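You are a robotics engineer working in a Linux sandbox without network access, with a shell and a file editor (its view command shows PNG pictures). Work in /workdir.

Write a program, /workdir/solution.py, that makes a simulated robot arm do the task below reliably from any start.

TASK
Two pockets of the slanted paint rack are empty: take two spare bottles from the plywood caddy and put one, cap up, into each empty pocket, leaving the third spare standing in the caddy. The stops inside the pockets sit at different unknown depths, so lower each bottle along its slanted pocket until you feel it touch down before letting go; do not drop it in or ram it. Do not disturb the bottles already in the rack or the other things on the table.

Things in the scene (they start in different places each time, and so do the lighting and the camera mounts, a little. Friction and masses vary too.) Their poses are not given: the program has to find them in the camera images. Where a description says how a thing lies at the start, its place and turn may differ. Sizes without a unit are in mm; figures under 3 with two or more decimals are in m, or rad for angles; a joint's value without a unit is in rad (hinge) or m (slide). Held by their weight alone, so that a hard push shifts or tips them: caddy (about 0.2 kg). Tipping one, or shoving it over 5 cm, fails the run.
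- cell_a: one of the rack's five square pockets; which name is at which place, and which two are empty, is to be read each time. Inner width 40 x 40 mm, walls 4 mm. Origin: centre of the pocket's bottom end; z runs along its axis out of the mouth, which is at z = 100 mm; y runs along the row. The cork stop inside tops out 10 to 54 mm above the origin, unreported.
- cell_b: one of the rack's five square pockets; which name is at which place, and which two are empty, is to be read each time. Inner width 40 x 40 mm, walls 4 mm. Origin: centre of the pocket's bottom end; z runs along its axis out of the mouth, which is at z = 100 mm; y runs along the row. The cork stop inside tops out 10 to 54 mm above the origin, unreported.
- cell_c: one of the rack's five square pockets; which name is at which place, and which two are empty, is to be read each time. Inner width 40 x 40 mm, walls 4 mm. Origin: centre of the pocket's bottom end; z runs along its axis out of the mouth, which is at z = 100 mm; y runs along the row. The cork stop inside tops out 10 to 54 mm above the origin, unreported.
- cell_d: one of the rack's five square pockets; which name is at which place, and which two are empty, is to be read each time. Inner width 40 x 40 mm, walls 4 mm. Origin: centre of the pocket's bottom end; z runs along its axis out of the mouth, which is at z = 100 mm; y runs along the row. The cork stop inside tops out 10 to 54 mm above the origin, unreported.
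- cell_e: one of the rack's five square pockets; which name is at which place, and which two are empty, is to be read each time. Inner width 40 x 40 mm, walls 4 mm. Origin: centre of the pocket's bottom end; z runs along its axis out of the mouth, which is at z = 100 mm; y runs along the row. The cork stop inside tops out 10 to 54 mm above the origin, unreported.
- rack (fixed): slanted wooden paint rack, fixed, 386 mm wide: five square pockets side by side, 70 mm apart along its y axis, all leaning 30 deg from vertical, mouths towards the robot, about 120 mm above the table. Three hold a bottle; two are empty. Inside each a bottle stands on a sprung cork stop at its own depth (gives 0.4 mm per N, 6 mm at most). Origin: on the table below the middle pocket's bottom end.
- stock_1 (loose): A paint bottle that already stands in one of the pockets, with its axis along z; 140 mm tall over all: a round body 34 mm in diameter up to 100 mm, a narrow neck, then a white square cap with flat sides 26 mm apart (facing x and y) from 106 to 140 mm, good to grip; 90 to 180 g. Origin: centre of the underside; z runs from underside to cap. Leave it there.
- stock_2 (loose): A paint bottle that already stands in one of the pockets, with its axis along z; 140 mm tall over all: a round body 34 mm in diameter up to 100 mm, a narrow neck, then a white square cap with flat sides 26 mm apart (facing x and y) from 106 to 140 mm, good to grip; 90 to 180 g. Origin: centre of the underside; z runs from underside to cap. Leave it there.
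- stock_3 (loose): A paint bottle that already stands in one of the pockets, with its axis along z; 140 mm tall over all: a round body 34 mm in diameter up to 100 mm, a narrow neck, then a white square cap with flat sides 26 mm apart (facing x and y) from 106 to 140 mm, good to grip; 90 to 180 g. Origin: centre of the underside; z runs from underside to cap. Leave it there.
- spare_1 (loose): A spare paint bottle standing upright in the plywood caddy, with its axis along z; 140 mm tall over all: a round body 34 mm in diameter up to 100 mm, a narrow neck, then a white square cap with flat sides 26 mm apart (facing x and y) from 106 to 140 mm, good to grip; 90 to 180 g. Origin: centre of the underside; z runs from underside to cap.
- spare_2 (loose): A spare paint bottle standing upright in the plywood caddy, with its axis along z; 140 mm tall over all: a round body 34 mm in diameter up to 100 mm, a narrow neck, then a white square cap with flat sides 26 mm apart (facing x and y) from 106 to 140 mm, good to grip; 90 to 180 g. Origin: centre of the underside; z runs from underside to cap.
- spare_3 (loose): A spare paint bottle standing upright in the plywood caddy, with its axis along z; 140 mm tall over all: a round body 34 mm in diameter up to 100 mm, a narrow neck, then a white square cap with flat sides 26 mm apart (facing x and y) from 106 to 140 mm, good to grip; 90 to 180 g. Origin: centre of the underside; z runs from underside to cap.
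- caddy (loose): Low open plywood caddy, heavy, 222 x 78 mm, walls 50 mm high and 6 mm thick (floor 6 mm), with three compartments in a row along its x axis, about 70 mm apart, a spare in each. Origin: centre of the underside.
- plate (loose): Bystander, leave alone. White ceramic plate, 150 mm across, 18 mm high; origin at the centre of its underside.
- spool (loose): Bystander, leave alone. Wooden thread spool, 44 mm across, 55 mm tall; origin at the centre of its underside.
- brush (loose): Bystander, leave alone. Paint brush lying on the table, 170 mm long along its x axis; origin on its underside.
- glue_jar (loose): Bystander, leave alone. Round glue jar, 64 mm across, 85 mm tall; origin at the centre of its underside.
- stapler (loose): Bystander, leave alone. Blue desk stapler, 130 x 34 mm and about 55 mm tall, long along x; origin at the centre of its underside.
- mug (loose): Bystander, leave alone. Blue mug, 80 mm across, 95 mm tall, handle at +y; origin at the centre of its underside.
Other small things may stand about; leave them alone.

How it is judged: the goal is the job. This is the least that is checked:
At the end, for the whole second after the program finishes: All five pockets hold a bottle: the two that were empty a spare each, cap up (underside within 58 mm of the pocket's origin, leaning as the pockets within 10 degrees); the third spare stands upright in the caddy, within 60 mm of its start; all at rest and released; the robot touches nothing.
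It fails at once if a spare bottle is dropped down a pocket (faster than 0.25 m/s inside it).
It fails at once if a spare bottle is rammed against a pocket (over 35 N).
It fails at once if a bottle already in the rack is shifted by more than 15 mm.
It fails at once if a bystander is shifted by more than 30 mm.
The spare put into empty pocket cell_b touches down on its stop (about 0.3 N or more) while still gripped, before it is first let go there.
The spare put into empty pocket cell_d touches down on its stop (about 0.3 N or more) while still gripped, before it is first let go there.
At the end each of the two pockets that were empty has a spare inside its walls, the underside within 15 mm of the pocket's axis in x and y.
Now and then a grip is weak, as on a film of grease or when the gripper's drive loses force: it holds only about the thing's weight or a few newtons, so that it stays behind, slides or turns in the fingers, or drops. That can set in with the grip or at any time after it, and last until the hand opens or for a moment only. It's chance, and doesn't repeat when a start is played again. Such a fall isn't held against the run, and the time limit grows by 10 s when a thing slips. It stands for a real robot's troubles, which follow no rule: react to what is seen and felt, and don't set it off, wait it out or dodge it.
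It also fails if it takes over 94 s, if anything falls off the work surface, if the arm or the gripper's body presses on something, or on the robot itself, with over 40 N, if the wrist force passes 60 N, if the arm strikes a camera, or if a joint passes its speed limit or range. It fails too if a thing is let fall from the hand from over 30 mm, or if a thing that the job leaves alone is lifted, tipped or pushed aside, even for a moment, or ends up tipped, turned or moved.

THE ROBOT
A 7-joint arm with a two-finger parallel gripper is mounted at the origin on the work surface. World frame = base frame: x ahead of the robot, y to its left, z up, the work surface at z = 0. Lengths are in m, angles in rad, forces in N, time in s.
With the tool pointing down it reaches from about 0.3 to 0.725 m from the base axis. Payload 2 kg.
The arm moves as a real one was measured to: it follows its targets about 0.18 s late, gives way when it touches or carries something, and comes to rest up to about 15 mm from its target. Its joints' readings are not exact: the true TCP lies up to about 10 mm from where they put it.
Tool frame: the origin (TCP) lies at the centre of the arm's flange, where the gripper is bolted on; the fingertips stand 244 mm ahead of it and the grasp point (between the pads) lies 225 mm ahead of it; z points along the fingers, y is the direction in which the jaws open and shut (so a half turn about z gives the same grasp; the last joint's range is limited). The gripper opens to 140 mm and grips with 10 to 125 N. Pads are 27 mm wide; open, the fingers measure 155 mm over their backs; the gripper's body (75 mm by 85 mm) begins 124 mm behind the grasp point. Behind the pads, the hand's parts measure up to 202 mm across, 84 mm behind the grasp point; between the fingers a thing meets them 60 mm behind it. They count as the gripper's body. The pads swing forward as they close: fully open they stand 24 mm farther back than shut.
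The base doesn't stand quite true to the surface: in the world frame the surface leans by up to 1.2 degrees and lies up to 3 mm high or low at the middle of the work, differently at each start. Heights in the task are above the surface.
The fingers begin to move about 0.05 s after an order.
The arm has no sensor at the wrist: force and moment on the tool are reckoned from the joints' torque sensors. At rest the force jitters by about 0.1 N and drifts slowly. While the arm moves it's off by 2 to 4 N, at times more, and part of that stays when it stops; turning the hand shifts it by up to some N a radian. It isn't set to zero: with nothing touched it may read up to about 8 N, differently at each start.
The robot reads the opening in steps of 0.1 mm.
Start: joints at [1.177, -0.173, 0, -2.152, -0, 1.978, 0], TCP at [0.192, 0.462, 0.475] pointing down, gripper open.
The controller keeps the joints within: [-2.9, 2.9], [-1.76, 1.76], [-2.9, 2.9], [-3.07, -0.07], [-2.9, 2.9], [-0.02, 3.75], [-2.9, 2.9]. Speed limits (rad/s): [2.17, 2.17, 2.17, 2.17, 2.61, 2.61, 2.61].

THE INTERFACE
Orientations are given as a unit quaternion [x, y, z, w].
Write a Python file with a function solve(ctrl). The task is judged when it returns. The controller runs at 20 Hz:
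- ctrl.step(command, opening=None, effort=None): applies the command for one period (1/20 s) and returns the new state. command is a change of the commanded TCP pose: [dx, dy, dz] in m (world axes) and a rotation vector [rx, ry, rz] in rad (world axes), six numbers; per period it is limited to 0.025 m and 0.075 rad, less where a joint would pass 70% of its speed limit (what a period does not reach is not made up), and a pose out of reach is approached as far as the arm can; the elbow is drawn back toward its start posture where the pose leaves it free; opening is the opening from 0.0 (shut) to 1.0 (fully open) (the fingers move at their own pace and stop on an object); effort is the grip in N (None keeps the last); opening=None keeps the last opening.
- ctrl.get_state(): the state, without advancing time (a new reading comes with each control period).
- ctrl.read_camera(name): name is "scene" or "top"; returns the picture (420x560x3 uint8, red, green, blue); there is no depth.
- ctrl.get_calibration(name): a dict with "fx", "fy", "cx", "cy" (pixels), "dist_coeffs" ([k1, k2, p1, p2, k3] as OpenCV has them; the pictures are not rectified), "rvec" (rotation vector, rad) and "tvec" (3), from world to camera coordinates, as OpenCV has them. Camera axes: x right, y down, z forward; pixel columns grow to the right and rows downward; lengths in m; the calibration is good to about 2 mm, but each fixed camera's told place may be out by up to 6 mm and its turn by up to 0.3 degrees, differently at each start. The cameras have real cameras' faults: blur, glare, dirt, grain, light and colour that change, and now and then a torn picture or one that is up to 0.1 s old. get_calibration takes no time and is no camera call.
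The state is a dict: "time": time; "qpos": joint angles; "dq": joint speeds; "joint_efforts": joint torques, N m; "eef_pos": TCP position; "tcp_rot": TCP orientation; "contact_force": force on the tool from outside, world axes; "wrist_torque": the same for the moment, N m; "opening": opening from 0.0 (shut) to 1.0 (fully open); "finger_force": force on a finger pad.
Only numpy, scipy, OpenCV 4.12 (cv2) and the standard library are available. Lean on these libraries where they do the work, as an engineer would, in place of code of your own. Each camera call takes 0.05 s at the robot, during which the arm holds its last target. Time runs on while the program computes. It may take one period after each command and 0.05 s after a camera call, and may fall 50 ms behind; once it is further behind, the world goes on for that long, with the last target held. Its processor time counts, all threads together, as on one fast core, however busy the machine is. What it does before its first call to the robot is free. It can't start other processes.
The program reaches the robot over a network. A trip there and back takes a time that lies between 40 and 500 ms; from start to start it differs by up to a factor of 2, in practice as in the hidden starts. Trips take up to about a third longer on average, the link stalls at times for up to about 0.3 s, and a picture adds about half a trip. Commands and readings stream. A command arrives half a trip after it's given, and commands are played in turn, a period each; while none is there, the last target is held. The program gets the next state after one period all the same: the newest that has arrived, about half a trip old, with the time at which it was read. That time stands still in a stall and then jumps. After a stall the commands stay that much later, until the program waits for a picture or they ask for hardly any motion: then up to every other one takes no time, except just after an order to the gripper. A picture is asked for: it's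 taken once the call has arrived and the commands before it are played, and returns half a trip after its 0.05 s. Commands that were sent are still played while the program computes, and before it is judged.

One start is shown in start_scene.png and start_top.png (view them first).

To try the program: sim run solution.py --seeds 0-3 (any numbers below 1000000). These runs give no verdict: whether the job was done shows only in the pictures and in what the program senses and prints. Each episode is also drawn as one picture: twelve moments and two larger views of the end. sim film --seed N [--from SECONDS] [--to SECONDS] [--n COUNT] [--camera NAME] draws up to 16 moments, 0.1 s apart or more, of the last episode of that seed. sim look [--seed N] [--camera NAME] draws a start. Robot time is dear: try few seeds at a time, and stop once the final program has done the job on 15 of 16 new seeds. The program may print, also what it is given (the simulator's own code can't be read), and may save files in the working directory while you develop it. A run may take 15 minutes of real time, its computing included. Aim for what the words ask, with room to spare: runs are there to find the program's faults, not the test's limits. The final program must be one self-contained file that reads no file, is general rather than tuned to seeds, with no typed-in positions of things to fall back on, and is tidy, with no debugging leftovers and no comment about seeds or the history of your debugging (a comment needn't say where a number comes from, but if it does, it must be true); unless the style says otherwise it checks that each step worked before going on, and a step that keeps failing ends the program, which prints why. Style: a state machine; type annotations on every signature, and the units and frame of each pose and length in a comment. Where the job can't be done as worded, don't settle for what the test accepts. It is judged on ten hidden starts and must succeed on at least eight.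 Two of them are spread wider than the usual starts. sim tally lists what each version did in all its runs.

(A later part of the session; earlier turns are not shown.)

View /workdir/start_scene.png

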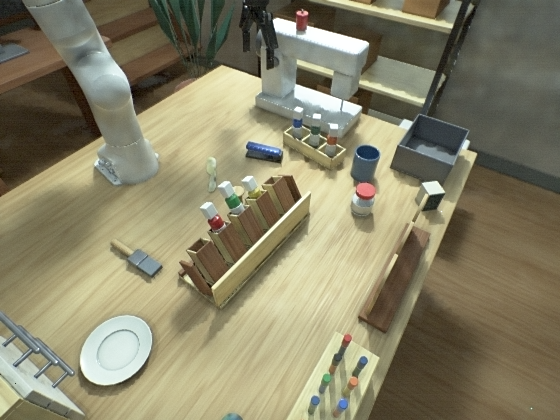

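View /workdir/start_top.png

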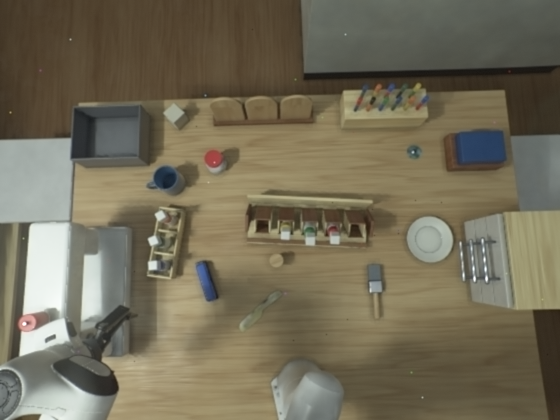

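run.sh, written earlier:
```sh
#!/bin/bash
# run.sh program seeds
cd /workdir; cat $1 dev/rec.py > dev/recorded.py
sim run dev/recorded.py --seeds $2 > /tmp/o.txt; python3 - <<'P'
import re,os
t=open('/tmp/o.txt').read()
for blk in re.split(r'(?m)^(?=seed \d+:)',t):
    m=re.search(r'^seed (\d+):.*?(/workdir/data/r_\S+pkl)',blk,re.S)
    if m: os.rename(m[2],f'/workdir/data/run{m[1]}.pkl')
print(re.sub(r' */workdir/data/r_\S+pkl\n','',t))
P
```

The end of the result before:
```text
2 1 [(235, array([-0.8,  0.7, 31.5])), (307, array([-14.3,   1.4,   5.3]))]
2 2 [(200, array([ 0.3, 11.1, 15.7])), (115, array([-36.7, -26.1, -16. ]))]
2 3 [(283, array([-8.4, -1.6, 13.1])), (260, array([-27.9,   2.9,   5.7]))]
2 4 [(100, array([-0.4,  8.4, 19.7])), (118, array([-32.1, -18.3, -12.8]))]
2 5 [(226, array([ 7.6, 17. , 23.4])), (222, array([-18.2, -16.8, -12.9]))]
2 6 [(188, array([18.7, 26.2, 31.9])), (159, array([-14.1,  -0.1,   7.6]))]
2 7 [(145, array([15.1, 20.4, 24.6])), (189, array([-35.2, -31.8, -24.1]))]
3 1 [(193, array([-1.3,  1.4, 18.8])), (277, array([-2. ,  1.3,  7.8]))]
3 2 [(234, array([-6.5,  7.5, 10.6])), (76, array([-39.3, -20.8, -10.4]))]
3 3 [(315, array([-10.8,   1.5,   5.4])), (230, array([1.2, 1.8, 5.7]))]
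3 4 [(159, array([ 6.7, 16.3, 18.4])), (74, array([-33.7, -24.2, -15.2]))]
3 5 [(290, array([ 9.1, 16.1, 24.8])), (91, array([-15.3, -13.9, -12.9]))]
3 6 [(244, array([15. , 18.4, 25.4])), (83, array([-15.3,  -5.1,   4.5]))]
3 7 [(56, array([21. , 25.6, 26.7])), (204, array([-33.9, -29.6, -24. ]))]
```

```bash
cd /workdir; python3 - <<'E'
import re
s=open('solution.py').read()
a=s.index('class Arm:');b=s.index('    def hold(self')
new='''LINKS = [  # modified Denavit-Hartenberg a (m), d (m) and alpha (rad) of this arm, a Franka
    (0.0, 0.333, 0.0), (0.0, 0.0, -np.pi / 2), (0.0, 0.316, np.pi / 2), (0.0825, 0.0, np.pi / 2),
    (-0.0825, 0.384, -np.pi / 2), (0.0, 0.0, np.pi / 2), (0.088, 0.107, np.pi / 2)]


def jacobian(joints: Array) -> Array:
    """6 x 7 matrix from joint motion (rad) to flange motion (m, rad, world)."""
    frames = [pose()]
    for (a, d, alpha), angle in zip(LINKS, joints):
        frames.append(frames[-1] @ Pose(turn(alpha * EX), a * EX) @ pose(z=d, yaw=angle))
    axes = np.array([frame.rot[:, 2] for frame in frames[1:]])
    levers = frames[-1].pos - np.array([frame.pos for frame in frames[1:]])
    return np.c_[np.cross(axes, levers), axes].T


def twist(start: Pose, end: Pose) -> Array:
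    """Shift (m) and turn (rad) from one pose to another, along the parent frame's axes."""
    return np.r_[end.pos - start.pos, turn_between(start.rot, end.rot)]


def displaced(start: Pose, change: Array) -> Pose:
    """A pose moved by a twist (m, rad, parent frame's axes)."""
    return Pose(turn(change[3:]) @ start.rot, start.pos + change[:3])


class Arm:
    """Moves the tool. Poses are in the world frame, as the arm's own readings have it.

    Friction leaves each joint short of its target. Where that matters, the target leads by
    that much, and a slow integrator brings one chosen point of the tool onto its path.
    """

    FRICTION = np.array([0.003, 0.012, 0.003, 0.013, 0.012, 0.010, 0.018])  # rad of lead
    SOFTNESS = np.array([0.006, 0.003, 0.006, 0.003, 0.003, 0.003, 0.005])  # rad to full lead
    SAG = np.array([0.0, -0.007, 0.0, -0.005, 0.0, 0.008, 0.0])  # rad, under the hand's weight
    GAIN = np.repeat([1.5, 0.6], 3)  # 1/s
    ERROR_LIMIT = np.repeat([0.005, 0.020], 3)  # m, rad
    TRIM_LIMIT = np.repeat([0.025, 0.060], 3)  # m, rad

    def __init__(self, ctrl: Any) -> None:
        self.ctrl = ctrl
        self.state = ctrl.get_state()
        self.goal = self.sent = self.tool  # where the tool should be; what the controller holds
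        self.recent = deque([self.goal] * LAG_STEPS, LAG_STEPS)
        self.forces = deque([np.asarray(self.state["contact_force"])] * 8, 8)  # N, world
        self.lead = np.zeros(7)  # rad, against the joints' friction
        self.trim = np.zeros(6)  # the integrator: m at the flange and rad, world axes
        self.order: dict[str, float] = {}  # for the gripper, to go with the next command
        self.stale = 0  # periods for which the link has brought nothing new

    @property
    def tool(self) -> Pose:
        return Pose(Rotation.from_quat(self.state["tcp_rot"]).as_matrix(),
                    np.asarray(self.state["eef_pos"]))

    @property
    def gap(self) -> float:
        """The opening between the pads (m)."""
        return self.state["opening"] * FULL_OPENING

    def force(self, samples: int = 3) -> Array:
        """Mean of the latest force readings (N, world)."""
        return np.mean(list(self.forces)[-samples:], axis=0)

    def order_fingers(self, opening: float, effort: float) -> None:
        """Ask for an opening (m) and a grip (N)."""
        self.order = {"opening": opening / FULL_OPENING, "effort": effort}

    def send(self, target: Pose) -> None:
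        """Command a tool pose for one period."""
        command = twist(self.sent, target)
        command /= max(1.0, np.linalg.norm(command[:3]) / 0.024, np.linalg.norm(command[3:]) / 0.07)
        self.sent = displaced(self.sent, command)
        before = self.state["time"]
        self.state, self.order = self.ctrl.step(command, **self.order), {}
        self.stale = self.stale + 1 if self.state["time"] == before else 0
        self.forces.append(np.asarray(self.state["contact_force"]))

    def step(self, goal: Pose, point: Array | None = None, keep: Array = np.eye(3)) -> None:
        """One period towards a goal, with feedback on a point (m, tool frame) if one is given.

        keep, a 3 x 3 matrix, picks the directions (world) in which the point's error counts.
        """
        tool, joints = self.tool, jacobian(self.state["qpos"])
        if point is None:
            self.trim *= 0.9
            self.lead *= 0.8
        else:
            due = self.recent[0]
            error = np.r_[keep @ (due.apply(point) - tool.apply(point)), twist(tool, due)[3:]]
            drift = self.GAIN * PERIOD * np.clip(error, -self.ERROR_LIMIT, self.ERROR_LIMIT)
            drift[:3] -= np.cross(drift[3:], tool.rot @ point)
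            self.trim = np.clip(self.trim + drift, -self.TRIM_LIMIT, self.TRIM_LIMIT)
            to_go = np.linalg.pinv(joints, rcond=0.01) @ twist(tool, goal)
            self.lead += 0.6 * (self.FRICTION * np.clip(to_go / self.SOFTNESS, -1, 1) - self.lead)
        self.goal = goal
        self.recent.append(goal)
        self.send(displaced(goal, self.trim + joints @ (self.lead + self.SAG)))
        if point is not None and self.stale >= 2:
            self.ride_out_stall()

    def ride_out_stall(self) -> None:
        """Stand still until the link is back and has worked off the commands that piled up."""
        waited = 0
        while self.stale and waited < 40:
            self.hold(PERIOD)
            waited += 1
        self.hold((waited + 3) * PERIOD)

'''
s=s[:a]+new+s[b:]
s=s.replace("            self.trim *= 0.92\n","").replace("keep: Array | None = None) -> bool","keep: Array = np.eye(3)) -> bool").replace("LAG_STEPS = 5","LAG_STEPS = 6")
open('solution.py','w').write(s)
E
cat > dev/armsim.py <<'E'
import sys,numpy as np
sys.path.insert(0,'/workdir');sys.path.insert(0,'/workdir/dev')
import solution as S
from ident import fk,Ro
from plot import plot
Q0=np.array([1.177,-.173,0,-2.152,0,1.978,0])
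class Sim:
    def __init__(s,seed):
        r=s.r=np.random.default_rng(seed);s.q=Q0.copy();s.qd=Q0.copy();s.v=np.zeros(7);s.t=0
        s.d=np.array([.009,.016,.007,.017,.015,.013,.026])*r.uniform(.75,1.25,7);s.c=np.array([0,-.007,0,-.005,0,.008,0])+r.normal(0,.004,7)*[0,1,0,1,.5,1,.5]
        s.a=r.uniform(.16,.21,7);s.b=np.array([.014,.022,.01,.017,.012,.012,.006]);s.delay=r.integers(2,5);s.cq=[np.zeros(6)]*s.delay;s.T=fk(s.q)[0];s.hist=[]
    def get_state(s):
        T,_=fk(s.q);return dict(time=s.t,qpos=s.q.copy(),dq=s.v.copy(),eef_pos=T[:3,3],tcp_rot=Ro.from_matrix(T[:3,:3]).as_quat(),contact_force=np.zeros(3),opening=1)
    def step(s,c,**k):
        s.cq.append(c);c=s.cq.pop(0);s.T=s.T.copy();s.T[:3,3]+=c[:3];s.T[:3,:3]=S.turn(c[3:])@s.T[:3,:3]
        for i in range(2):
            T,J=fk(s.qd);P=np.linalg.pinv(J);s.qd=s.qd+P@np.r_[s.T[:3,3]-T[:3,3],S.turn_between(T[:3,:3],s.T[:3,:3])]+(i==0)*.013*(np.eye(7)-P@J)@((Q0-s.qd)*[0,0,2,0,0,0,0])
        for i in range(10):
            v=s.v+.005*(s.qd-s.c-s.q-s.a*s.v)/s.b;f=.005*s.d/s.b;s.v=np.sign(v)*np.maximum(abs(v)-f,0);s.q=s.q+.005*s.v
        s.t+=.05;return s.get_state()
def trial(seed,show=False):
    c=Sim(seed);a=S.Arm(c);r=c.r;F=S.pose(r.uniform(.52,.66),r.uniform(-.18,.07),0,r.uniform(-.2,.2))@S.POCKETS[r.integers(5)]
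    held=S.Pose(S.FLIP,np.array([0,0,.353]));at=lambda h,o=(0,0):F@S.pose(*o,h,-np.pi/2)@held.inverse()
    log=[];send=a.send
    def sd(t): send(t);log.append(np.r_[c.t,F.inverse().apply(a.tool.apply(held.pos))*1e3,S.twist(a.tool,at(0))[3:]*1e3])
    a.send=sd
    o=r.normal(0,.005,2)
    a.travel([at(.2,o)]);n=len(log);a.steer(at(.15,o),held.pos,.08);a.hold(1);a.steer(at(.114),held.pos,.05);a.settle(held.pos,.0015,.6);a.hold(1)
    ax=F.rot[:,2];across=np.eye(3)-np.outer(ax,ax)
    a.steer(at(.03),held.pos,.02,keep=across);L=np.array(log[n:])
    if show: return L
    m=(L[:,3]<103)&(L[:,3]>97);k=np.argmax(L[:,3]<116)
    return abs(L[m,1:3]).max(),abs(L[L[:,3]<100,1:3]).max(),abs(L[m,4:6]).max(),114-L[L[:,0]<L[k,0]+1.5,3].min()
def stats(name):
    R=np.array([trial(s) for s in range(24)]);print(name,'entry,inside,tilt,overshoot: mean',R.mean(0).round(1),'max',R.max(0).round(1),flush=True)
if __name__=='__main__':
    A=S.Arm;F0,S0,G0=A.FRICTION,A.SOFTNESS,A.GAIN
    from multiprocessing import Pool
    def go(p):
        f,so,g,gr,f1=p;A.FRICTION=F0*f;A.FRICTION[[0,2]]=f1;A.SOFTNESS=S0*so;A.GAIN=np.repeat([g,gr],3);stats(p)
    Pool(4).map(go,[(1,1,1.5,.6,.003),(0,1,1.5,.6,0),(1,1,2.2,.6,.003),(1,1,1,.6,.003),(1.2,1,1.5,.6,.003),(.8,1,1.5,.6,.003),(1,2,1.5,.6,.003),(1,.5,1.5,.6,.003),(1,1,1.5,0.,.003),(1,1,1.5,.6,.006),(1,1,1.5,.6,.0),(1,2,2.2,.3,.005)])
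E
OMP_NUM_THREADS=1 python3 dev/armsim.py
```

```text
(0, 1, 1.5, 0.6, 0) entry,inside,tilt,overshoot: mean [ 2.5 13.9  5.1  5.4] max [ 6.  21.7 11.7 34.6]
(1, 1, 2.2, 0.6, 0.003) entry,inside,tilt,overshoot: mean [3.7 8.2 8.7 3.9] max [ 9.  15.9 14.4  8.5]
(1, 1, 1, 0.6, 0.003) entry,inside,tilt,overshoot: mean [2.5 5.  6.4 2.5] max [ 5.9 10.6 13.7  5.1]
(1, 1, 1.5, 0.6, 0.003) entry,inside,tilt,overshoot: mean [2.7 5.5 6.3 3.1] max [ 6.7  9.7 12.7  6.9]
(1.2, 1, 1.5, 0.6, 0.003) entry,inside,tilt,overshoot: mean [2.4 4.4 5.8 3.3] max [ 5.   6.8 15.5  6.1]
(0.8, 1, 1.5, 0.6, 0.003) entry,inside,tilt,overshoot: mean [3.6 7.2 6.9 2.9] max [ 7.3 15.3 11.3  8.3]
(1, 0.5, 1.5, 0.6, 0.003) entry,inside,tilt,overshoot: mean [2.6 5.1 5.6 3.3] max [ 6.5  9.9 13.9  7. ]
(1, 2, 1.5, 0.6, 0.003) entry,inside,tilt,overshoot: mean [3.4 6.9 6.9 2.8] max [ 6.1 18.7 11.7  6.7]
(1, 1, 1.5, 0.0, 0.003) entry,inside,tilt,overshoot: mean [ 5.5 14.3 17.   3.9] max [12.1 23.3 33.3 30.9]
(1, 1, 1.5, 0.6, 0.006) entry,inside,tilt,overshoot: mean [2.8 5.5 6.8 3.2] max [ 7.3 10.6 11.9  7.2]
(1, 1, 1.5, 0.6, 0.0) entry,inside,tilt,overshoot: mean [2.7 5.7 5.8 3. ] max [ 6.5 10.1 12.7  6.3]
(1, 2, 2.2, 0.3, 0.005) entry,inside,tilt,overshoot: mean [ 4.8 10.8 11.6  3.7] max [10.5 24.  24.7 11.8]
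```

```bash
cd /workdir; cat > dev/as2.py <<'E'
from armsim import *
P=[]
for s in range(5):
    L=trial(s,True);P.append(L)
n=min(map(len,P));plot('/tmp/a.png',P[0][:n,0],[x for L in P[:3] for x in(('xy,z/10',np.c_[L[:n,1:3],L[:n,3]/10].clip(-15,15)),('rot',L[:n,4:].clip(-30,30)))],H=200)
E
cd dev; python3 as2.py
```

View /tmp/a.png

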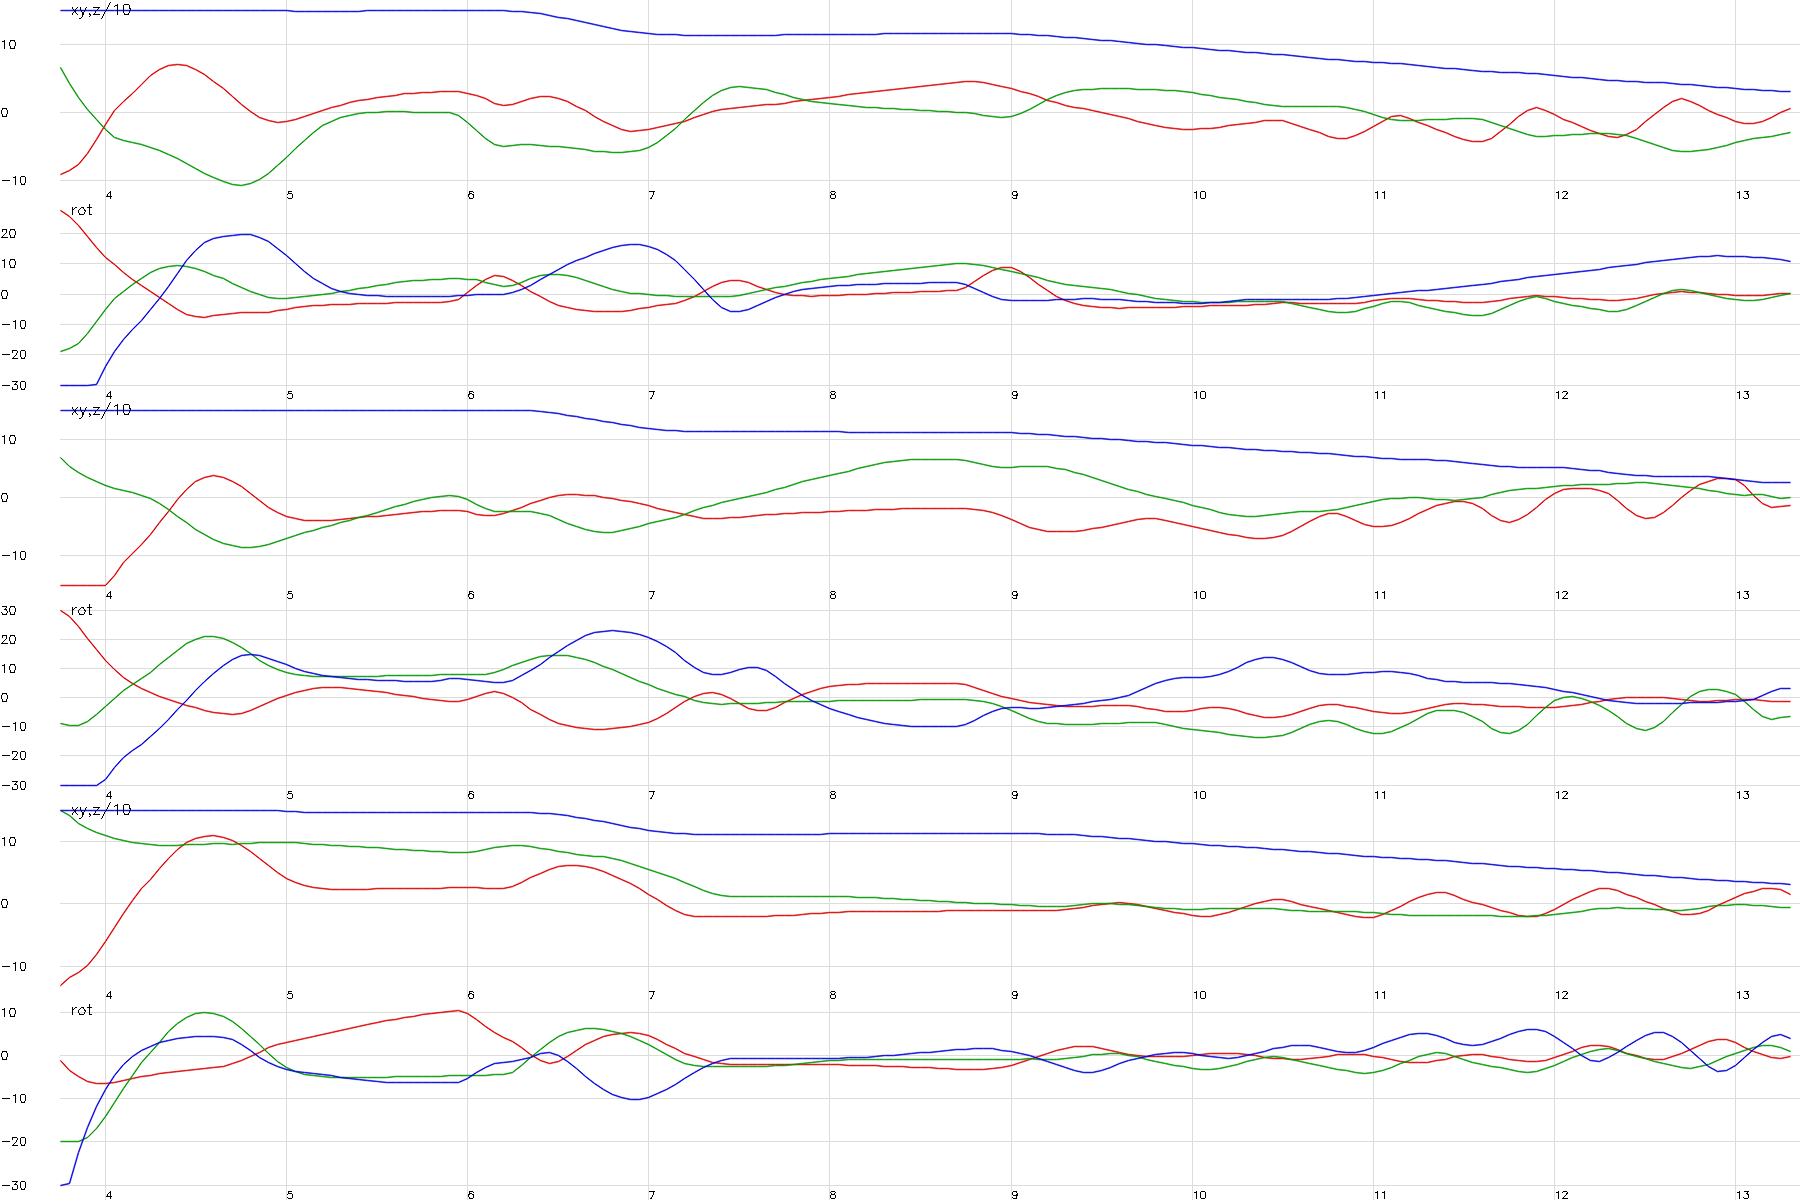

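```bash
cd /workdir/dev; cat > tune.py <<'E'
from armsim import *
from scipy.optimize import differential_evolution
N=80;r=np.random.default_rng(0);T=110;t=np.arange(T)*.05
h=np.interp(t,[0,.2,1.0,5.5],[.135,.135,.112,.112-4.5*.018])
held=S.Pose(S.FLIP,np.array([0,0,.353]))
def ik(P,q):
    for i in range(25):
        A,J=fk(q);Pi=np.linalg.pinv(J);e=np.r_[P.pos-A[:3,3],S.turn_between(A[:3,:3],P.rot)];q=q+Pi@e*min(1,.3/(np.abs(Pi@e).max()+1e-9))
        if np.abs(e).max()<1e-7:break
    return q,J
QR=np.zeros((T,N,7));JT=np.zeros((N,6,7));NS=np.zeros((N,7))
for n in range(N):
    F=S.pose(r.uniform(.53,.66),r.uniform(-.18,.07),0,r.uniform(-.2,.2))@S.POCKETS[r.integers(5)];q=np.array([0,-.6,-.15,-2.6,0,2.5,1.3]);o=r.normal(0,.004,2);w=r.normal(0,.02,2)
    for k in range(T):
        u=np.interp(t[k],[0,.1,.6],[1,1,0]);P=F@S.pose(*o*u,h[k])@S.Pose(S.turn([*w*u,0]),np.zeros(3))@S.pose(yaw=-np.pi/2)@held.inverse();q,J=ik(P,q);QR[k,n]=q
        if k==35:
            lev=P.rot@held.pos;Jt=J.copy();Jt[:3]+=np.cross(J[3:].T,lev).T;JT[n]=np.vstack([F.rot.T@Jt[:3],F.rot.T@Jt[3:]]);NS[n]=np.linalg.svd(J)[2][-1]*r.normal(0,.1)
PI=np.linalg.pinv(JT);mv=lambda A,x:np.einsum('nij,nj->ni',A,x)
D=np.array([.009,.016,.007,.017,.015,.013,.026])*r.uniform(.75,1.25,(N,7));C=r.normal(0,.004,(N,7))*[.3,1,.3,1,.5,1,.5]
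a=r.uniform(.16,.21,(N,7));b=np.array([.014,.022,.01,.017,.012,.012,.006]);DL=r.integers(2,5,N);Z0=r.uniform(-1,1,(N,7))*D
def run(p,full=False):
    kp,ki,kpr,kir,ff,fb,soft,vs,f1,lim,al=p
    Fr=np.array([f1*.009,.016,f1*.007,.017,.015,.013,.026]);q=QR[0].copy();v=np.zeros((N,7));trim=np.zeros((N,6));lead=np.zeros((N,7));play=np.zeros((N,7));U=[QR[0]+C+Z0]*5;out=[]
    KP=np.array([kp,kp,0,kpr,kpr,kpr]);KI=np.array([ki,ki,0,kir,kir,kir]);L=np.repeat([lim,.03],3)
    for k in range(T):
        due=QR[max(k-6,0)];e=mv(JT,due-q);e[:,2]=0;trim+=KI*.05*e.clip(-L,L)
        w=fb*mv(PI,e)+vs*(QR[k]-due)
        lead+=al*(ff*Fr*np.clip(w/soft,-1,1)-lead)
        U.append(QR[k]+lead+mv(PI,trim+KP*e));ns=NS*(1-np.exp(-t[k]/4));qd=np.array(U[-5:])[4-DL,np.arange(N)]+ns
        for i in range(4):
            x=v+.0125*(qd-C-q-a*v)/b;v=np.sign(x)*np.maximum(abs(x)-.0125*D/b,0);q=q+.0125*v
        out.append(mv(JT,q-QR[max(k-6,0)]))
    O=np.array(out)*1e3;m=(t>1.6)&(t<2.3);E=abs(O[m,:,:2]).max(2);I=abs(O[t>2.3,:,:2]).max(2)
    if full: return np.percentile(E,[50,80,95,100]).round(1),np.percentile(I,[50,95,100]).round(1),np.percentile(abs(O[t>1.6,:,3:5]),[50,95]).round(1)
    return np.sqrt((E**2).mean())+.3*np.sqrt((I**2).mean())+.01*np.sqrt((O[t>1.6,:,3:5]**2).mean())
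if __name__=='__main__':
    print('old PI',run((.8,3.5,.3,1.5,0,0,1,0,0,1,1),True));print('relay',run((0,1.5,0,.6,.78,1,.003,1,.4,.005,.6),True))
    B=[(0,1.5),(0,5),(0,1.5),(0,4),(0,1.3),(0,1),(.001,.02),(0,3),(0,1.5),(.002,.02),(.2,1)]
    for name,ch in(('all',{}),('no relay',{4:(0,0)}),('no fb',{5:(0,0)})):
        R=differential_evolution(run,[ch.get(i,x) for i,x in enumerate(B)],popsize=6,maxiter=40,workers=4,updating='deferred',polish=False,seed=1)
        print(name,R.x.round(4),round(R.fun,2),run(R.x,True),flush=True)
E
OMP_NUM_THREADS=1 python3 tune.py
```

```text
old PI (array([ 5.9, 10.4, 13.4, 23.2]), array([ 5.9, 12.4, 18.1]), array([ 5.2, 17.1]))
relay (array([ 2.9,  4.8,  6.8, 11. ]), array([ 2.4,  6.5, 14.5]), array([ 3.5, 12.4]))
all [3.3710e-01 1.5859e+00 2.7940e-01 2.0134e+00 1.0105e+00 6.6250e-01
 1.4000e-03 1.4036e+00 1.0490e+00 1.3300e-02 9.9050e-01] 1.42 (array([0.7, 1.3, 2.3, 5.6]), array([0.5, 2.1, 4.1]), array([0.5, 2.4]))
no relay [0.3289 2.0291 0.4195 1.2834 0.     0.3559 0.0118 1.0131 0.184  0.0123
 0.5281] 4.04 (array([1.6, 3.7, 5.6, 9.1]), array([ 1.6,  8.9, 14.5]), array([ 2.3, 11.4]))
no fb [3.2970e-01 1.1062e+00 1.3880e-01 1.0967e+00 9.4410e-01 0.0000e+00
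 2.1000e-03 2.6039e+00 1.1552e+00 1.3000e-02 8.0410e-01] 2.06 (array([1.1, 1.9, 3.3, 5.3]), array([0.6, 3.2, 8. ]), array([0.7, 4.2]))
```

```bash
cd /workdir; python3 - <<'E'
s=open('solution.py').read()
def between(a,b,new):
    global s
    i=s.index(a);j=s.index(b,i);s=s[:i]+new+s[j:]
between('    FRICTION = np','    def __init__','''    FRICTION = np.array([0.007, 0.015, 0.005, 0.016, 0.015, 0.013, 0.024])  # rad of lead
    SOFTNESS = 0.002  # rad a joint has to go for the full lead
    SAG = np.array([0.0, -0.007, 0.0, -0.005, 0.0, 0.008, 0.0])  # rad, under the hand's weight
    GAIN_P = 0.3
    GAIN_I = 1.6  # 1/s
    ERROR_LIMIT = np.repeat([0.012, 0.030], 3)  # m, rad
    TRIM_LIMIT = np.repeat([0.025, 0.060], 3)  # m, rad

''')
between('    def step(self','    def ride_out','''    def step(self, goal: Pose, point: Array | None = None, keep: Array = np.eye(3)) -> None:
        """One period towards a goal, with feedback on a point (m, tool frame) if one is given.

        keep, a 3 x 3 matrix, picks the directions (world) in which the point's error counts.
        """
        tool, joints, error = self.tool, jacobian(self.state["qpos"]), np.zeros(6)
        if point is None:
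            self.trim *= 0.9
            self.lead *= 0.8
        else:
            due = self.recent[0]
            error = np.r_[keep @ (due.apply(point) - tool.apply(point)), twist(tool, due)[3:]]
            error = np.clip(error, -self.ERROR_LIMIT, self.ERROR_LIMIT)
            error[:3] -= np.cross(error[3:], tool.rot @ point)
            self.trim = np.clip(self.trim + self.GAIN_I * PERIOD * error,
                                -self.TRIM_LIMIT, self.TRIM_LIMIT)
            to_go = np.linalg.pinv(joints, rcond=0.01) @ (error + 2 * twist(due, goal))
            self.lead = self.FRICTION * np.clip(to_go / self.SOFTNESS, -1, 1)
        self.goal = goal
        self.recent.append(goal)
        self.send(displaced(goal, self.GAIN_P * error + self.trim + joints @ (self.lead + self.SAG)))
        if point is not None and self.stale >= 2:
            self.ride_out_stall()

''')
between('    def take_as_goal','    def path','')
between('    def steer(','# --------------------------------------------------------------------------- the job','''    def steer(self, waypoints: Sequence[Pose], point: Array, along: Array,
              halt: Callable[[], bool] = lambda: False, gain: float = 1.0) -> bool:
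        """Follow tool poses with feedback across a direction (world); False if halted."""
        keep = gain * (np.eye(3) - np.outer(along, along))
        for waypoint in waypoints:
            self.step(waypoint, point, keep)
            if halt():
                return False
        return True

    def settle(self, point: Array, tolerance: float, seconds: float) -> float:
        """Keep up the feedback until a point (m, tool) is at its goal; the miss that's left (m)."""
        misses = deque([np.inf] * 3, 3)
        for _ in range(round(seconds / PERIOD)):
            self.step(self.goal, point)
            misses.append(np.linalg.norm(self.goal.apply(point) - self.tool.apply(point)))
            if max(misses) < tolerance:
                break
        return misses[-1]

    def move_fingers(self, opening: float, speed: float, effort: float = GRIP_FORCE) -> None:
        """Take the opening to a value (m) at a speed (m/s) while the arm stands still."""
        count = max(1, round(abs(opening - self.gap) / speed / PERIOD))
        for value in np.linspace(self.gap, opening, count + 1)[1:]:
            self.order_fingers(value, effort)
            self.hold(PERIOD)


''')
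s=s.replace("speed: float, ease: float) -> list[Pose]","speed: float, ease: float = 0.3) -> list[Pose]")
between('        arm.opening, arm.effort = PICK','        fingers = find_fingers','''        arm.order_fingers(PICK_OPENING, GRIP_FORCE)
        arm.travel([self.raised(arm.goal), self.raised(above), above], 0.35)
        if arm.settle(GRASP.pos, 0.004, 0.6) > 0.020:
            raise StepFailed("the spare is out of the arm's reach")
        arm.hold(0.15)
        view = self.look(cameras=1)[0]
''')
between('        arm.take_as_goal()\n        arm.steer(self.grasp','        self.say(f"gripped','''        rest = arm.force(8)
        way = arm.path([self.grasp.shifted(0.045 * EZ), self.grasp], 0.05)
        if not arm.steer(way, GRASP.pos, EZ, lambda: (arm.force() - rest)[2] > 8.0):
            self.say("the fingers met something on the way down")
            return State.REVIEW
        arm.settle(GRASP.pos, 0.002, 1.0)
        self.say(f"miss {(twist(arm.tool@GRASP,self.grasp@GRASP)*1e3).round(1)}")
        arm.move_fingers(0.024, 0.08)
        arm.order_fingers(0.0, GRIP_FORCE)
        arm.hold(0.35)
''')
between('        arm.take_as_goal()\n        if seen[2]','    def review','''        self.say(f"tilt {np.degrees(self.held.rot[:2,2]).round(1)} held {(self.held.pos*1e3).round(1)}")
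        askew = np.linalg.norm(np.cross(bottle.frame.rot[:, 2], self.pocket.rot[:, 2]))  # rad
        arm.goal = tool
        arm.recent.extend([tool] * LAG_STEPS)
        if np.hypot(*seen[:2]) < 0.012 and seen[2] < MOUTH + 0.060 and askew < 0.08:
            return State.LOWER
        arm.steer(arm.path([self.in_line(MOUTH + 0.025)], 0.05), self.held.pos, self.pocket.rot[:, 2])
        if arm.settle(self.held.pos, 0.003, 0.8) > 0.015:
            raise StepFailed("the arm cannot line the bottle up with the pocket")
        return State.AIM

    def lower(self) -> State:
        """Slide the bottle down the pocket until it touches the stop."""
        arm, point = self.arm, self.held.pos
        axis = self.pocket.rot[:, 2]
        aside = self.RIM_RETRIES[self.rim_touches]
        arm.steer(arm.path([self.in_line(MOUTH + 0.016, aside)], 0.04), point, axis)
        rest = arm.force(8)

        def pressure(samples: int = 2) -> float:
            """How hard the bottle is pushed back along the pocket (N)."""
            return (arm.force(samples) - rest) @ axis

        def felt() -> bool:
            return pressure() > TOUCH_FORCE or self.dropped()

        trace = []
        for _ in range(400):
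            here = self.underside()
            height = self.pocket.inverse().apply(arm.goal.apply(point))[2]
            miss = np.linalg.norm(here[:2] - aside)
            if abs(here[2] - MOUTH) < 0.002:
                trace.append((here[:2] * 1e3).round(1).tolist())
            if here[2] > MOUTH - 0.004:
                speed, gain = np.interp(miss, [0.001, 0.0025], [0.018, 0.002]), 1.0
            else:
                speed, gain = (0.040 if height > STOP_SPAN[1] + 0.004 else 0.020), 0.4
            if height < STOP_SPAN[0] - 0.030:
                break
            if not arm.steer([self.in_line(height - speed * PERIOD, aside)], point, axis, felt, gain):
                arm.hold(0.3)
                if pressure(3) > 0.7 * TOUCH_FORCE or self.dropped():
                    break
        height = self.underside()[2]
        self.say(f"stopped at {(1000 * self.underside()).round(1)} mm, pressing {pressure():.1f} N"
                 f" {((arm.force()-rest)@self.pocket.rot).round(1)} {trace[::2]}")
        if self.dropped():
            self.say("the bottle slid out of the fingers")
            return State.RELEASE
        if pressure(3) > 0.7 * TOUCH_FORCE and height < STOP_SPAN[1] + 0.006:
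            arm.steer(arm.path([arm.goal.shifted(0.015 * axis)], 0.008), point, axis,
                      lambda: pressure() < TOUCH_FORCE, 0.0)
            arm.hold(0.15)
            self.say(f"eased to {(1000 * self.underside()).round(1)} mm, pressing {pressure():.1f} N")
            return State.RELEASE
        self.rim_touches += 1
        if self.rim_touches == len(self.RIM_RETRIES):
            raise StepFailed("the bottle does not go down the pocket")
        arm.steer(arm.path([self.in_line(MOUTH + 0.020, aside)], 0.05), point, axis)
        arm.settle(point, 0.003, 0.5)
        return State.AIM

    def release(self) -> State:
        """Let go gently and draw back along the pocket's axis."""
        arm = self.arm
        arm.move_fingers(2 * CAP_HALF + 0.001, 0.008)
        arm.move_fingers(2 * CAP_HALF + 0.010, 0.030)
        arm.move_fingers(RELEASE_OPENING, 0.100)
        arm.hold(0.1)
        axis = self.pocket.rot[:, 2]
        height = self.pocket.inverse().apply(arm.goal.apply(FINGERTIP * EZ))[2]
        arm.steer(arm.path([arm.goal.shifted(max(0.225 - height, 0.06) * axis)], 0.12, 0.5), GRASP.pos, axis)
        if len(self.empty) == 1:
            return State.REVIEW
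        del self.empty[0], self.spares[0]
        return State.REACH

''')
between('        if arm.opening < REL','        arm.hold(0.3)\n        views','''        if arm.gap < RELEASE_OPENING - 0.004:
            arm.move_fingers(PICK_OPENING, 0.10)
            arm.hold(0.2)
        arm.travel([self.raised(arm.goal), self.raised(self.home)], 0.35)
''')
s=s.replace('''    def dropped(self)''','''    @staticmethod
    def raised(tool: Pose) -> Pose:
        """A tool pose (world) raised, if need be, to clear everything that stands on the table."""
        return tool.shifted(max(0.0, CLEAR_HEIGHT - tool.apply(GRASP.pos)[2]) * EZ)

    def dropped(self)''')
s=s.replace("hover = self.in_line(MOUTH + 0.050)","hover = self.in_line(MOUTH + 0.040)").replace("arm.settle(self.held.pos, 0.004, 1.0)","arm.settle(self.held.pos, 0.004, 0.7)").replace("TOUCH_FORCE = 6.0","TOUCH_FORCE = 5.5").replace("CLEAR_HEIGHT = 0.280","CLEAR_HEIGHT = 0.265")
open('solution.py','w').write(s)
r=open('dev/rec.py').read()
r=r[:r.index("    try: _solve")]+'''    np.set_printoptions(suppress=True)
    try: _solve(r)
    except Exception: print(traceback.format_exc())
    finally:
        fn=f'/workdir/data/r_{time.time():.5f}.pkl';P=r.pics
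        P=[(*P[i+1][:3],np.maximum(np.minimum(P[i][3],P[i+1][3]),np.minimum(np.maximum(P[i][3],P[i+1][3]),P[i+2][3]))) for i in range(0,len(P)-2,3)]
        pickle.dump(dict(log=r.log,pics=P,med=1,cal=r.cal),open(fn,'wb'));print(fn)
'''
r=r.replace("s.marks=[]","s.cal={n:c.get_calibration(n) for n in('scene','top')}")
open('dev/rec.py','w').write(r)
E
dev/run.sh solution.py 0-3
```

```text
seed 0: ran (75.98 s, 3.19 s of it while the program computed)
  peaks (forces smoothed over 0.04 s; joint_speed as a share of its limit): {'wrist_N': 10.15, 'joint_speed': 0.58}
  printed:
      2.1 s  rack at [ 0.535 -0.01   0.01 ] (score 0.23), caddy at [0.511 0.369 0.014] (score 0.26)
      2.3 s  caps in the pockets [0.02 0.29 0.28 0.03 0.24], spares in the caddy [0.29 0.26 0.31]
      5.7 s  fingers seen [-2.9 -2.1  8.6] mm off (score 0.52)
      8.1 s  miss [-8.7  3.5  6.4 -4.1  8.5 18.5]
      9.0 s  gripped 22.4 mm with 68 N
     15.8 s  underside seen at [ 17.3  -3.7 129.3] mm in the pocket's frame, [ 19.2   2.5 -10.2] mm from expected (score 0.44)
     15.8 s  tilt [ -1.5 -10.5] held [  3.   19.1 363.2]
     18.5 s  underside seen at [ -8.9 -11.  126.9] mm in the pocket's frame, [-3.1  1.5  0.8] mm from expected (score 0.36)
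     18.5 s  tilt [-1. -9.] held [  4.3  15.9 363. ]
     20.5 s  underside seen at [  1.  -11.5 125.3] mm in the pocket's frame, [ 1.4 -0.4  0.5] mm from expected (score 0.42)
     20.5 s  tilt [-2.1 -8.7] held [  3.9  17.2 362.2]
     29.7 s  stopped at [ 2.6  0.6 25.8] mm, pressing 9.0 N [-4.1  2.3  9. ] [[-0.7, 0.7], [-0.7, 0.8], [0.4, 0.3], [-0.9, -0.6], [-2.6, -0.8]]
     30.8 s  eased to [ 2.9  0.7 26.4] mm, pressing 4.5 N
     37.3 s  fingers seen [-3.4 -2.   9. ] mm off (score 0.57)
     39.8 s  miss [ -2.8  -9.    2.  -10.4  16.   -6.7]
     40.6 s  gripped 25.2 mm with 15 N
     41.4 s  the bottle stayed behind
     46.3 s  caps in the pockets [0.28 0.29 0.27 0.03 0.24], spares in the caddy [0.07 0.27 0.32]
     50.1 s  fingers seen [-1.4 -1.7  8.1] mm off (score 0.61)
     52.6 s  miss [  8.3   1.3   2.    8.5 -13.8   3.5]
     53.4 s  gripped 23.9 mm with 68 N
     59.8 s  underside seen at [ -1.3   6.6 152.4] mm in the pocket's frame, [-1.2  5.9 12.5] mm from expected (score 0.30)
     59.8 s  tilt [-1.3  1.2] held [ -5.9   1.1 340.5]
     65.6 s  stopped at [ 2.3  4.7 52.4] mm, pressing 9.1 N [-5.1  0.5  8.9] [[-2.5, -0.5], [-2.5, -1.1], [-2.4, -1.6], [-2.2, -1.9], [-0.6, -1.2], [1.0, -0.2], [1.6, 0.3], [0.6, -0.0]]
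     66.7 s  eased to [ 2.5  4.6 52.5] mm, pressing 4.3 N
     74.6 s  caps in the pockets [0.29 0.28 0.28 0.22 0.24], spares in the caddy [0.05 0.07 0.32]
     74.6 s  done: five pockets filled, one spare left in the caddy
seed 1: ran (66.87 s, 3.62 s of it while the program computed)
  peaks (forces smoothed over 0.04 s; joint_speed as a share of its limit): {'wrist_N': 30.44, 'joint_speed': 0.7}
  printed:
      2.1 s  rack at [ 0.615 -0.148 -0.012] (score 0.23), caddy at [ 0.411  0.358 -0.013] (score 0.25)
      2.2 s  caps in the pockets [ 0.28  0.26 -0.01  0.28  0.01], spares in the caddy [0.31 0.25 0.2 ]
      5.1 s  fingers seen [-5.3 -2.8 -3.7] mm off (score 0.49)
      7.6 s  miss [-10.7  -3.6  -4.3 -20.5  19.3  10.8]
      8.4 s  gripped 27.1 mm with 68 N
     15.4 s  underside seen at [ 12.5  12.4 139.5] mm in the pocket's frame, [12.5  9.3 -3.3] mm from expected (score 0.41)
     15.4 s  tilt [ -3.5 -12.5] held [  9.8  12.1 356.4]
     18.2 s  underside seen at [ 11.4   4.3 121.7] mm in the pocket's frame, [ 4.   2.  -3.3] mm from expected (score 0.34)
     18.2 s  tilt [ -2.2 -13.4] held [ 11.9  16.7 358.6]
     20.3 s  underside seen at [  4.4  -0.5 126.4] mm in the pocket's frame, [-0.2 -0.4 -0.3] mm from expected (score 0.34)
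     20.3 s  tilt [ -2.4 -13.2] held [ 11.5  16.6 359. ]
     30.4 s  stopped at [ 2.1  1.  31.7] mm, pressing 7.3 N [-2.   4.2  7.3] [[0.6, 5.5], [1.9, 3.7], [-0.7, -2.8], [0.3, 0.6], [1.6, 4.0], [1.4, 4.5], [-0.5, 0.8], [-2.2, -3.5]]
     31.1 s  eased to [ 2.   0.7 31.8] mm, pressing 4.7 N
     36.7 s  fingers seen [-4.3 -1.6 -2.8] mm off (score 0.49)
     39.2 s  miss [-13.4   4.7  -1.4  -9.3  19.9  11. ]
     40.0 s  gripped 27.8 mm with 68 N
     46.6 s  underside seen at [-0.1  6.  95.9] mm in the pocket's frame, [  5.2  11.  -43.8] mm from expected (score 0.28)
     46.6 s  tilt [ -4.5 -14. ] held [-11.3  -5.2 396.7]
     50.0 s  underside seen at [ 5.3  6.7 98.4] mm in the pocket's frame, [ 17.8  -3.8 -18. ] mm from expected (score 0.27)
     50.0 s  tilt [ -9.7 -23.6] held [ -5.7 -18.5 417.8]
     53.3 s  underside seen at [  9.1   7.8 105. ] mm in the pocket's frame, [  9.8  13.6 -19.7] mm from expected (score 0.26)
     53.3 s  tilt [-12.4 -32.3] held [-15.5 -19.3 441.7]
     56.6 s  underside seen at [  6.8   7.  101.2] mm in the pocket's frame, [ 10.9   6.5 -21.2] mm from expected (score 0.26)
     56.6 s  tilt [-16.2 -40.2] held [-16.2 -16.2 466.2]
     59.9 s  underside seen at [  8.4   7.8 105. ] mm in the pocket's frame, [ 10.5  10.1 -17.5] mm from expected (score 0.26)
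     59.9 s  tilt [-18.4 -46.7] held [-18.7 -10.6 488.1]
     63.1 s  underside seen at [ 10.2   8.2 109.9] mm in the pocket's frame, [  9.6   5.7 -15.8] mm from expected (score 0.25)
     63.1 s  tilt [-19.1 -51.5] held [-15.8  -2.5 505.5]
     65.5 s  stopped: the arm cannot line the bottle up with the pocket
seed 2: ran (74.78 s, 3.1 s of it while the program computed)
  peaks (forces smoothed over 0.04 s; joint_speed as a share of its limit): {'wrist_N': 10.31, 'joint_speed': 0.45}
  printed:
      2.2 s  rack at [ 0.517 -0.119  0.005] (score 0.28), caddy at [0.485 0.168 0.004] (score 0.31)
      2.3 s  caps in the pockets [0.   0.27 0.36 0.08 0.33], spares in the caddy [0.34 0.32 0.29]
      6.0 s  fingers seen [-1.7 -0.2  4.9] mm off (score 0.62)
      8.5 s  miss [  0.8  -4.7   6.4   1.7   5.2 -10.3]
      9.3 s  gripped 22.7 mm with 68 N
     16.0 s  underside seen at [-10.6  20.4 132.7] mm in the pocket's frame, [-5.1 26.1 -7.6] mm from expected (score 0.46)
     16.0 s  tilt [ 2.4 -3.5] held [-26.2   5.4 360.2]
     19.4 s  underside seen at [ -1.5   3.9 125. ] mm in the pocket's frame, [-0.3 -0.6 -0.3] mm from expected (score 0.46)
     19.4 s  tilt [ 2.6 -3.6] held [-25.6   5.7 360.5]
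     27.9 s  stopped at [ 5.4 -1.4 28.4] mm, pressing 8.8 N [-2.2  1.   8.7] [[-4.1, 4.0], [-3.7, 4.4], [-3.1, 3.6], [-2.1, 1.8], [-1.0, 0.4], [0.3, -0.7], [0.4, -0.6], [-1.3, 0.1]]
     28.7 s  eased to [ 5.  -1.4 29.4] mm, pressing 4.4 N
     35.5 s  fingers seen [-1.8 -0.9  4.1] mm off (score 0.57)
     38.4 s  miss [ 13.4  11.1  17.4  13.5 -41.9  12.4]
     39.3 s  gripped 21.9 mm with 66 N
     44.3 s  caps in the pockets [0.31 0.26 0.36 0.07 0.33], spares in the caddy [0.14 0.34 0.29]
     47.6 s  fingers seen [-2.  -0.7  4.5] mm off (score 0.61)
     50.1 s  miss [-6.   3.1  6.2 -5.1 10.6 12.6]
     51.0 s  gripped 22.3 mm with 68 N
     57.1 s  underside seen at [  3.8  -9.8 125.9] mm in the pocket's frame, [ 10.3  -8.5 -10.1] mm from expected (score 0.46)
     57.1 s  tilt [-0.8 -6.1] held [ -8.6  10.3 363.1]
     59.4 s  underside seen at [  0.7   3.  122.2] mm in the pocket's frame, [ 1.4 -1.7 -0.2] mm from expected (score 0.43)
     59.4 s  tilt [ 0.8 -8.4] held [-10.3  11.7 363.2]
     66.4 s  stopped at [ 1.3  0.3 46.5] mm, pressing 9.1 N [-5.2  0.8  8.7] [[-5.0, -2.5], [-6.0, 1.0], [-4.8, 2.9], [-2.2, 2.1], [-0.1, -0.6], [1.0, -1.9], [0.6, -1.9], [-1.5, -2.0], [-2.5, -1.9]]
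     67.3 s  eased to [ 1.5  3.3 47.3] mm, pressing 4.1 N
     73.4 s  caps in the pockets [0.32 0.27 0.36 0.3  0.32], spares in the caddy [0.12 0.06 0.29]
     73.4 s  done: five pockets filled, one spare left in the caddy
seed 3: ran (74.48 s, 3.21 s of it while the program computed)
  peaks (forces smoothed over 0.04 s; joint_speed as a share of its limit): {'wrist_N': 7.98, 'joint_speed': 0.53}
  printed:
      2.1 s  rack at [ 0.648 -0.097  0.003] (score 0.31), caddy at [ 0.43   0.316 -0.006] (score 0.26)
      2.3 s  caps in the pockets [0.32 0.33 0.01 0.37 0.05], spares in the caddy [0.35 0.31 0.3 ]
      5.5 s  fingers seen [-6.  -5.5 -2.3] mm off (score 0.59)
      8.0 s  miss [ 13.7   7.4  15.9  25.8 -32.5 -18.8]
      8.8 s  gripped 21.6 mm with 67 N
     13.5 s  caps in the pockets [0.32 0.33 0.01 0.38 0.05], spares in the caddy [0.33 0.31 0.3 ]
     16.5 s  fingers seen [-6.6 -5.5 -1.9] mm off (score 0.53)
     19.0 s  miss [ -8.4   0.2   3.  -12.1  11.   14.7]
     19.9 s  gripped 22.2 mm with 68 N
     26.4 s  underside seen at [ 10.9  -1.1 130.3] mm in the pocket's frame, [ 10.1  -7.7 -11.5] mm from expected (score 0.48)
     26.4 s  tilt [-1.2 -6.2] held [ -8.    9.8 364.6]
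     29.0 s  underside seen at [ -1.3   9.5 123. ] mm in the pocket's frame, [-0.8  0.6 -0.6] mm from expected (score 0.41)
     29.0 s  tilt [-1.4 -6.3] held [ -7.4   9.1 365.2]
     37.1 s  stopped at [ 3.1 -0.1 38.8] mm, pressing 9.4 N [-2.   0.2  9.3] [[0.6, -3.0], [0.2, -4.2], [0.5, -1.2], [1.3, 3.5], [1.9, 5.4], [1.8, 2.7], [1.3, -2.1], [0.8, -4.2], [0.8, -2.4], [1.1, 0.9]]
     38.7 s  eased to [ 2.3 -1.  40.3] mm, pressing 4.4 N
     45.1 s  fingers seen [-6.1 -5.3 -1.9] mm off (score 0.54)
     47.6 s  miss [-8.1  8.5  7.9  2.1  5.4 15.6]
     48.5 s  gripped 23.1 mm with 67 N
     54.6 s  underside seen at [-29.2   6.1 128.6] mm in the pocket's frame, [-25.5   6.3 -11.4] mm from expected (score 0.37)
     54.6 s  tilt [-1.7 -7.2] held [ -6.6  25.4 364.4]
     57.4 s  underside seen at [  0.9  -3.2 127.9] mm in the pocket's frame, [-0.6 -2.7  0.7] mm from expected (score 0.37)
     57.4 s  tilt [-2.3 -8.1] held [ -4.   25.9 363.5]
     65.2 s  stopped at [ 1.1  0.4 47.1] mm, pressing 9.0 N [-3.8 -0.2  9. ] [[-2.8, -0.0], [-1.7, 0.1], [3.2, -0.3], [2.4, -0.3], [1.0, -0.2]]
     65.7 s  eased to [ 4.6  1.9 48.3] mm, pressing 5.3 N
     73.2 s  caps in the pockets [0.3  0.32 0.36 0.37 0.35], spares in the caddy [0.17 0.06 0.28]
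     73.2 s  done: five pockets filled, one spare left in the caddy
seed 0 drawn, picture: /workdir/pics/film_26_0.png
seed 1 drawn, picture: /workdir/pics/film_26_1.png
seed 2 drawn, picture: /workdir/pics/film_26_2.png
seed 3 drawn, picture: /workdir/pics/film_26_3.png
4 run
```

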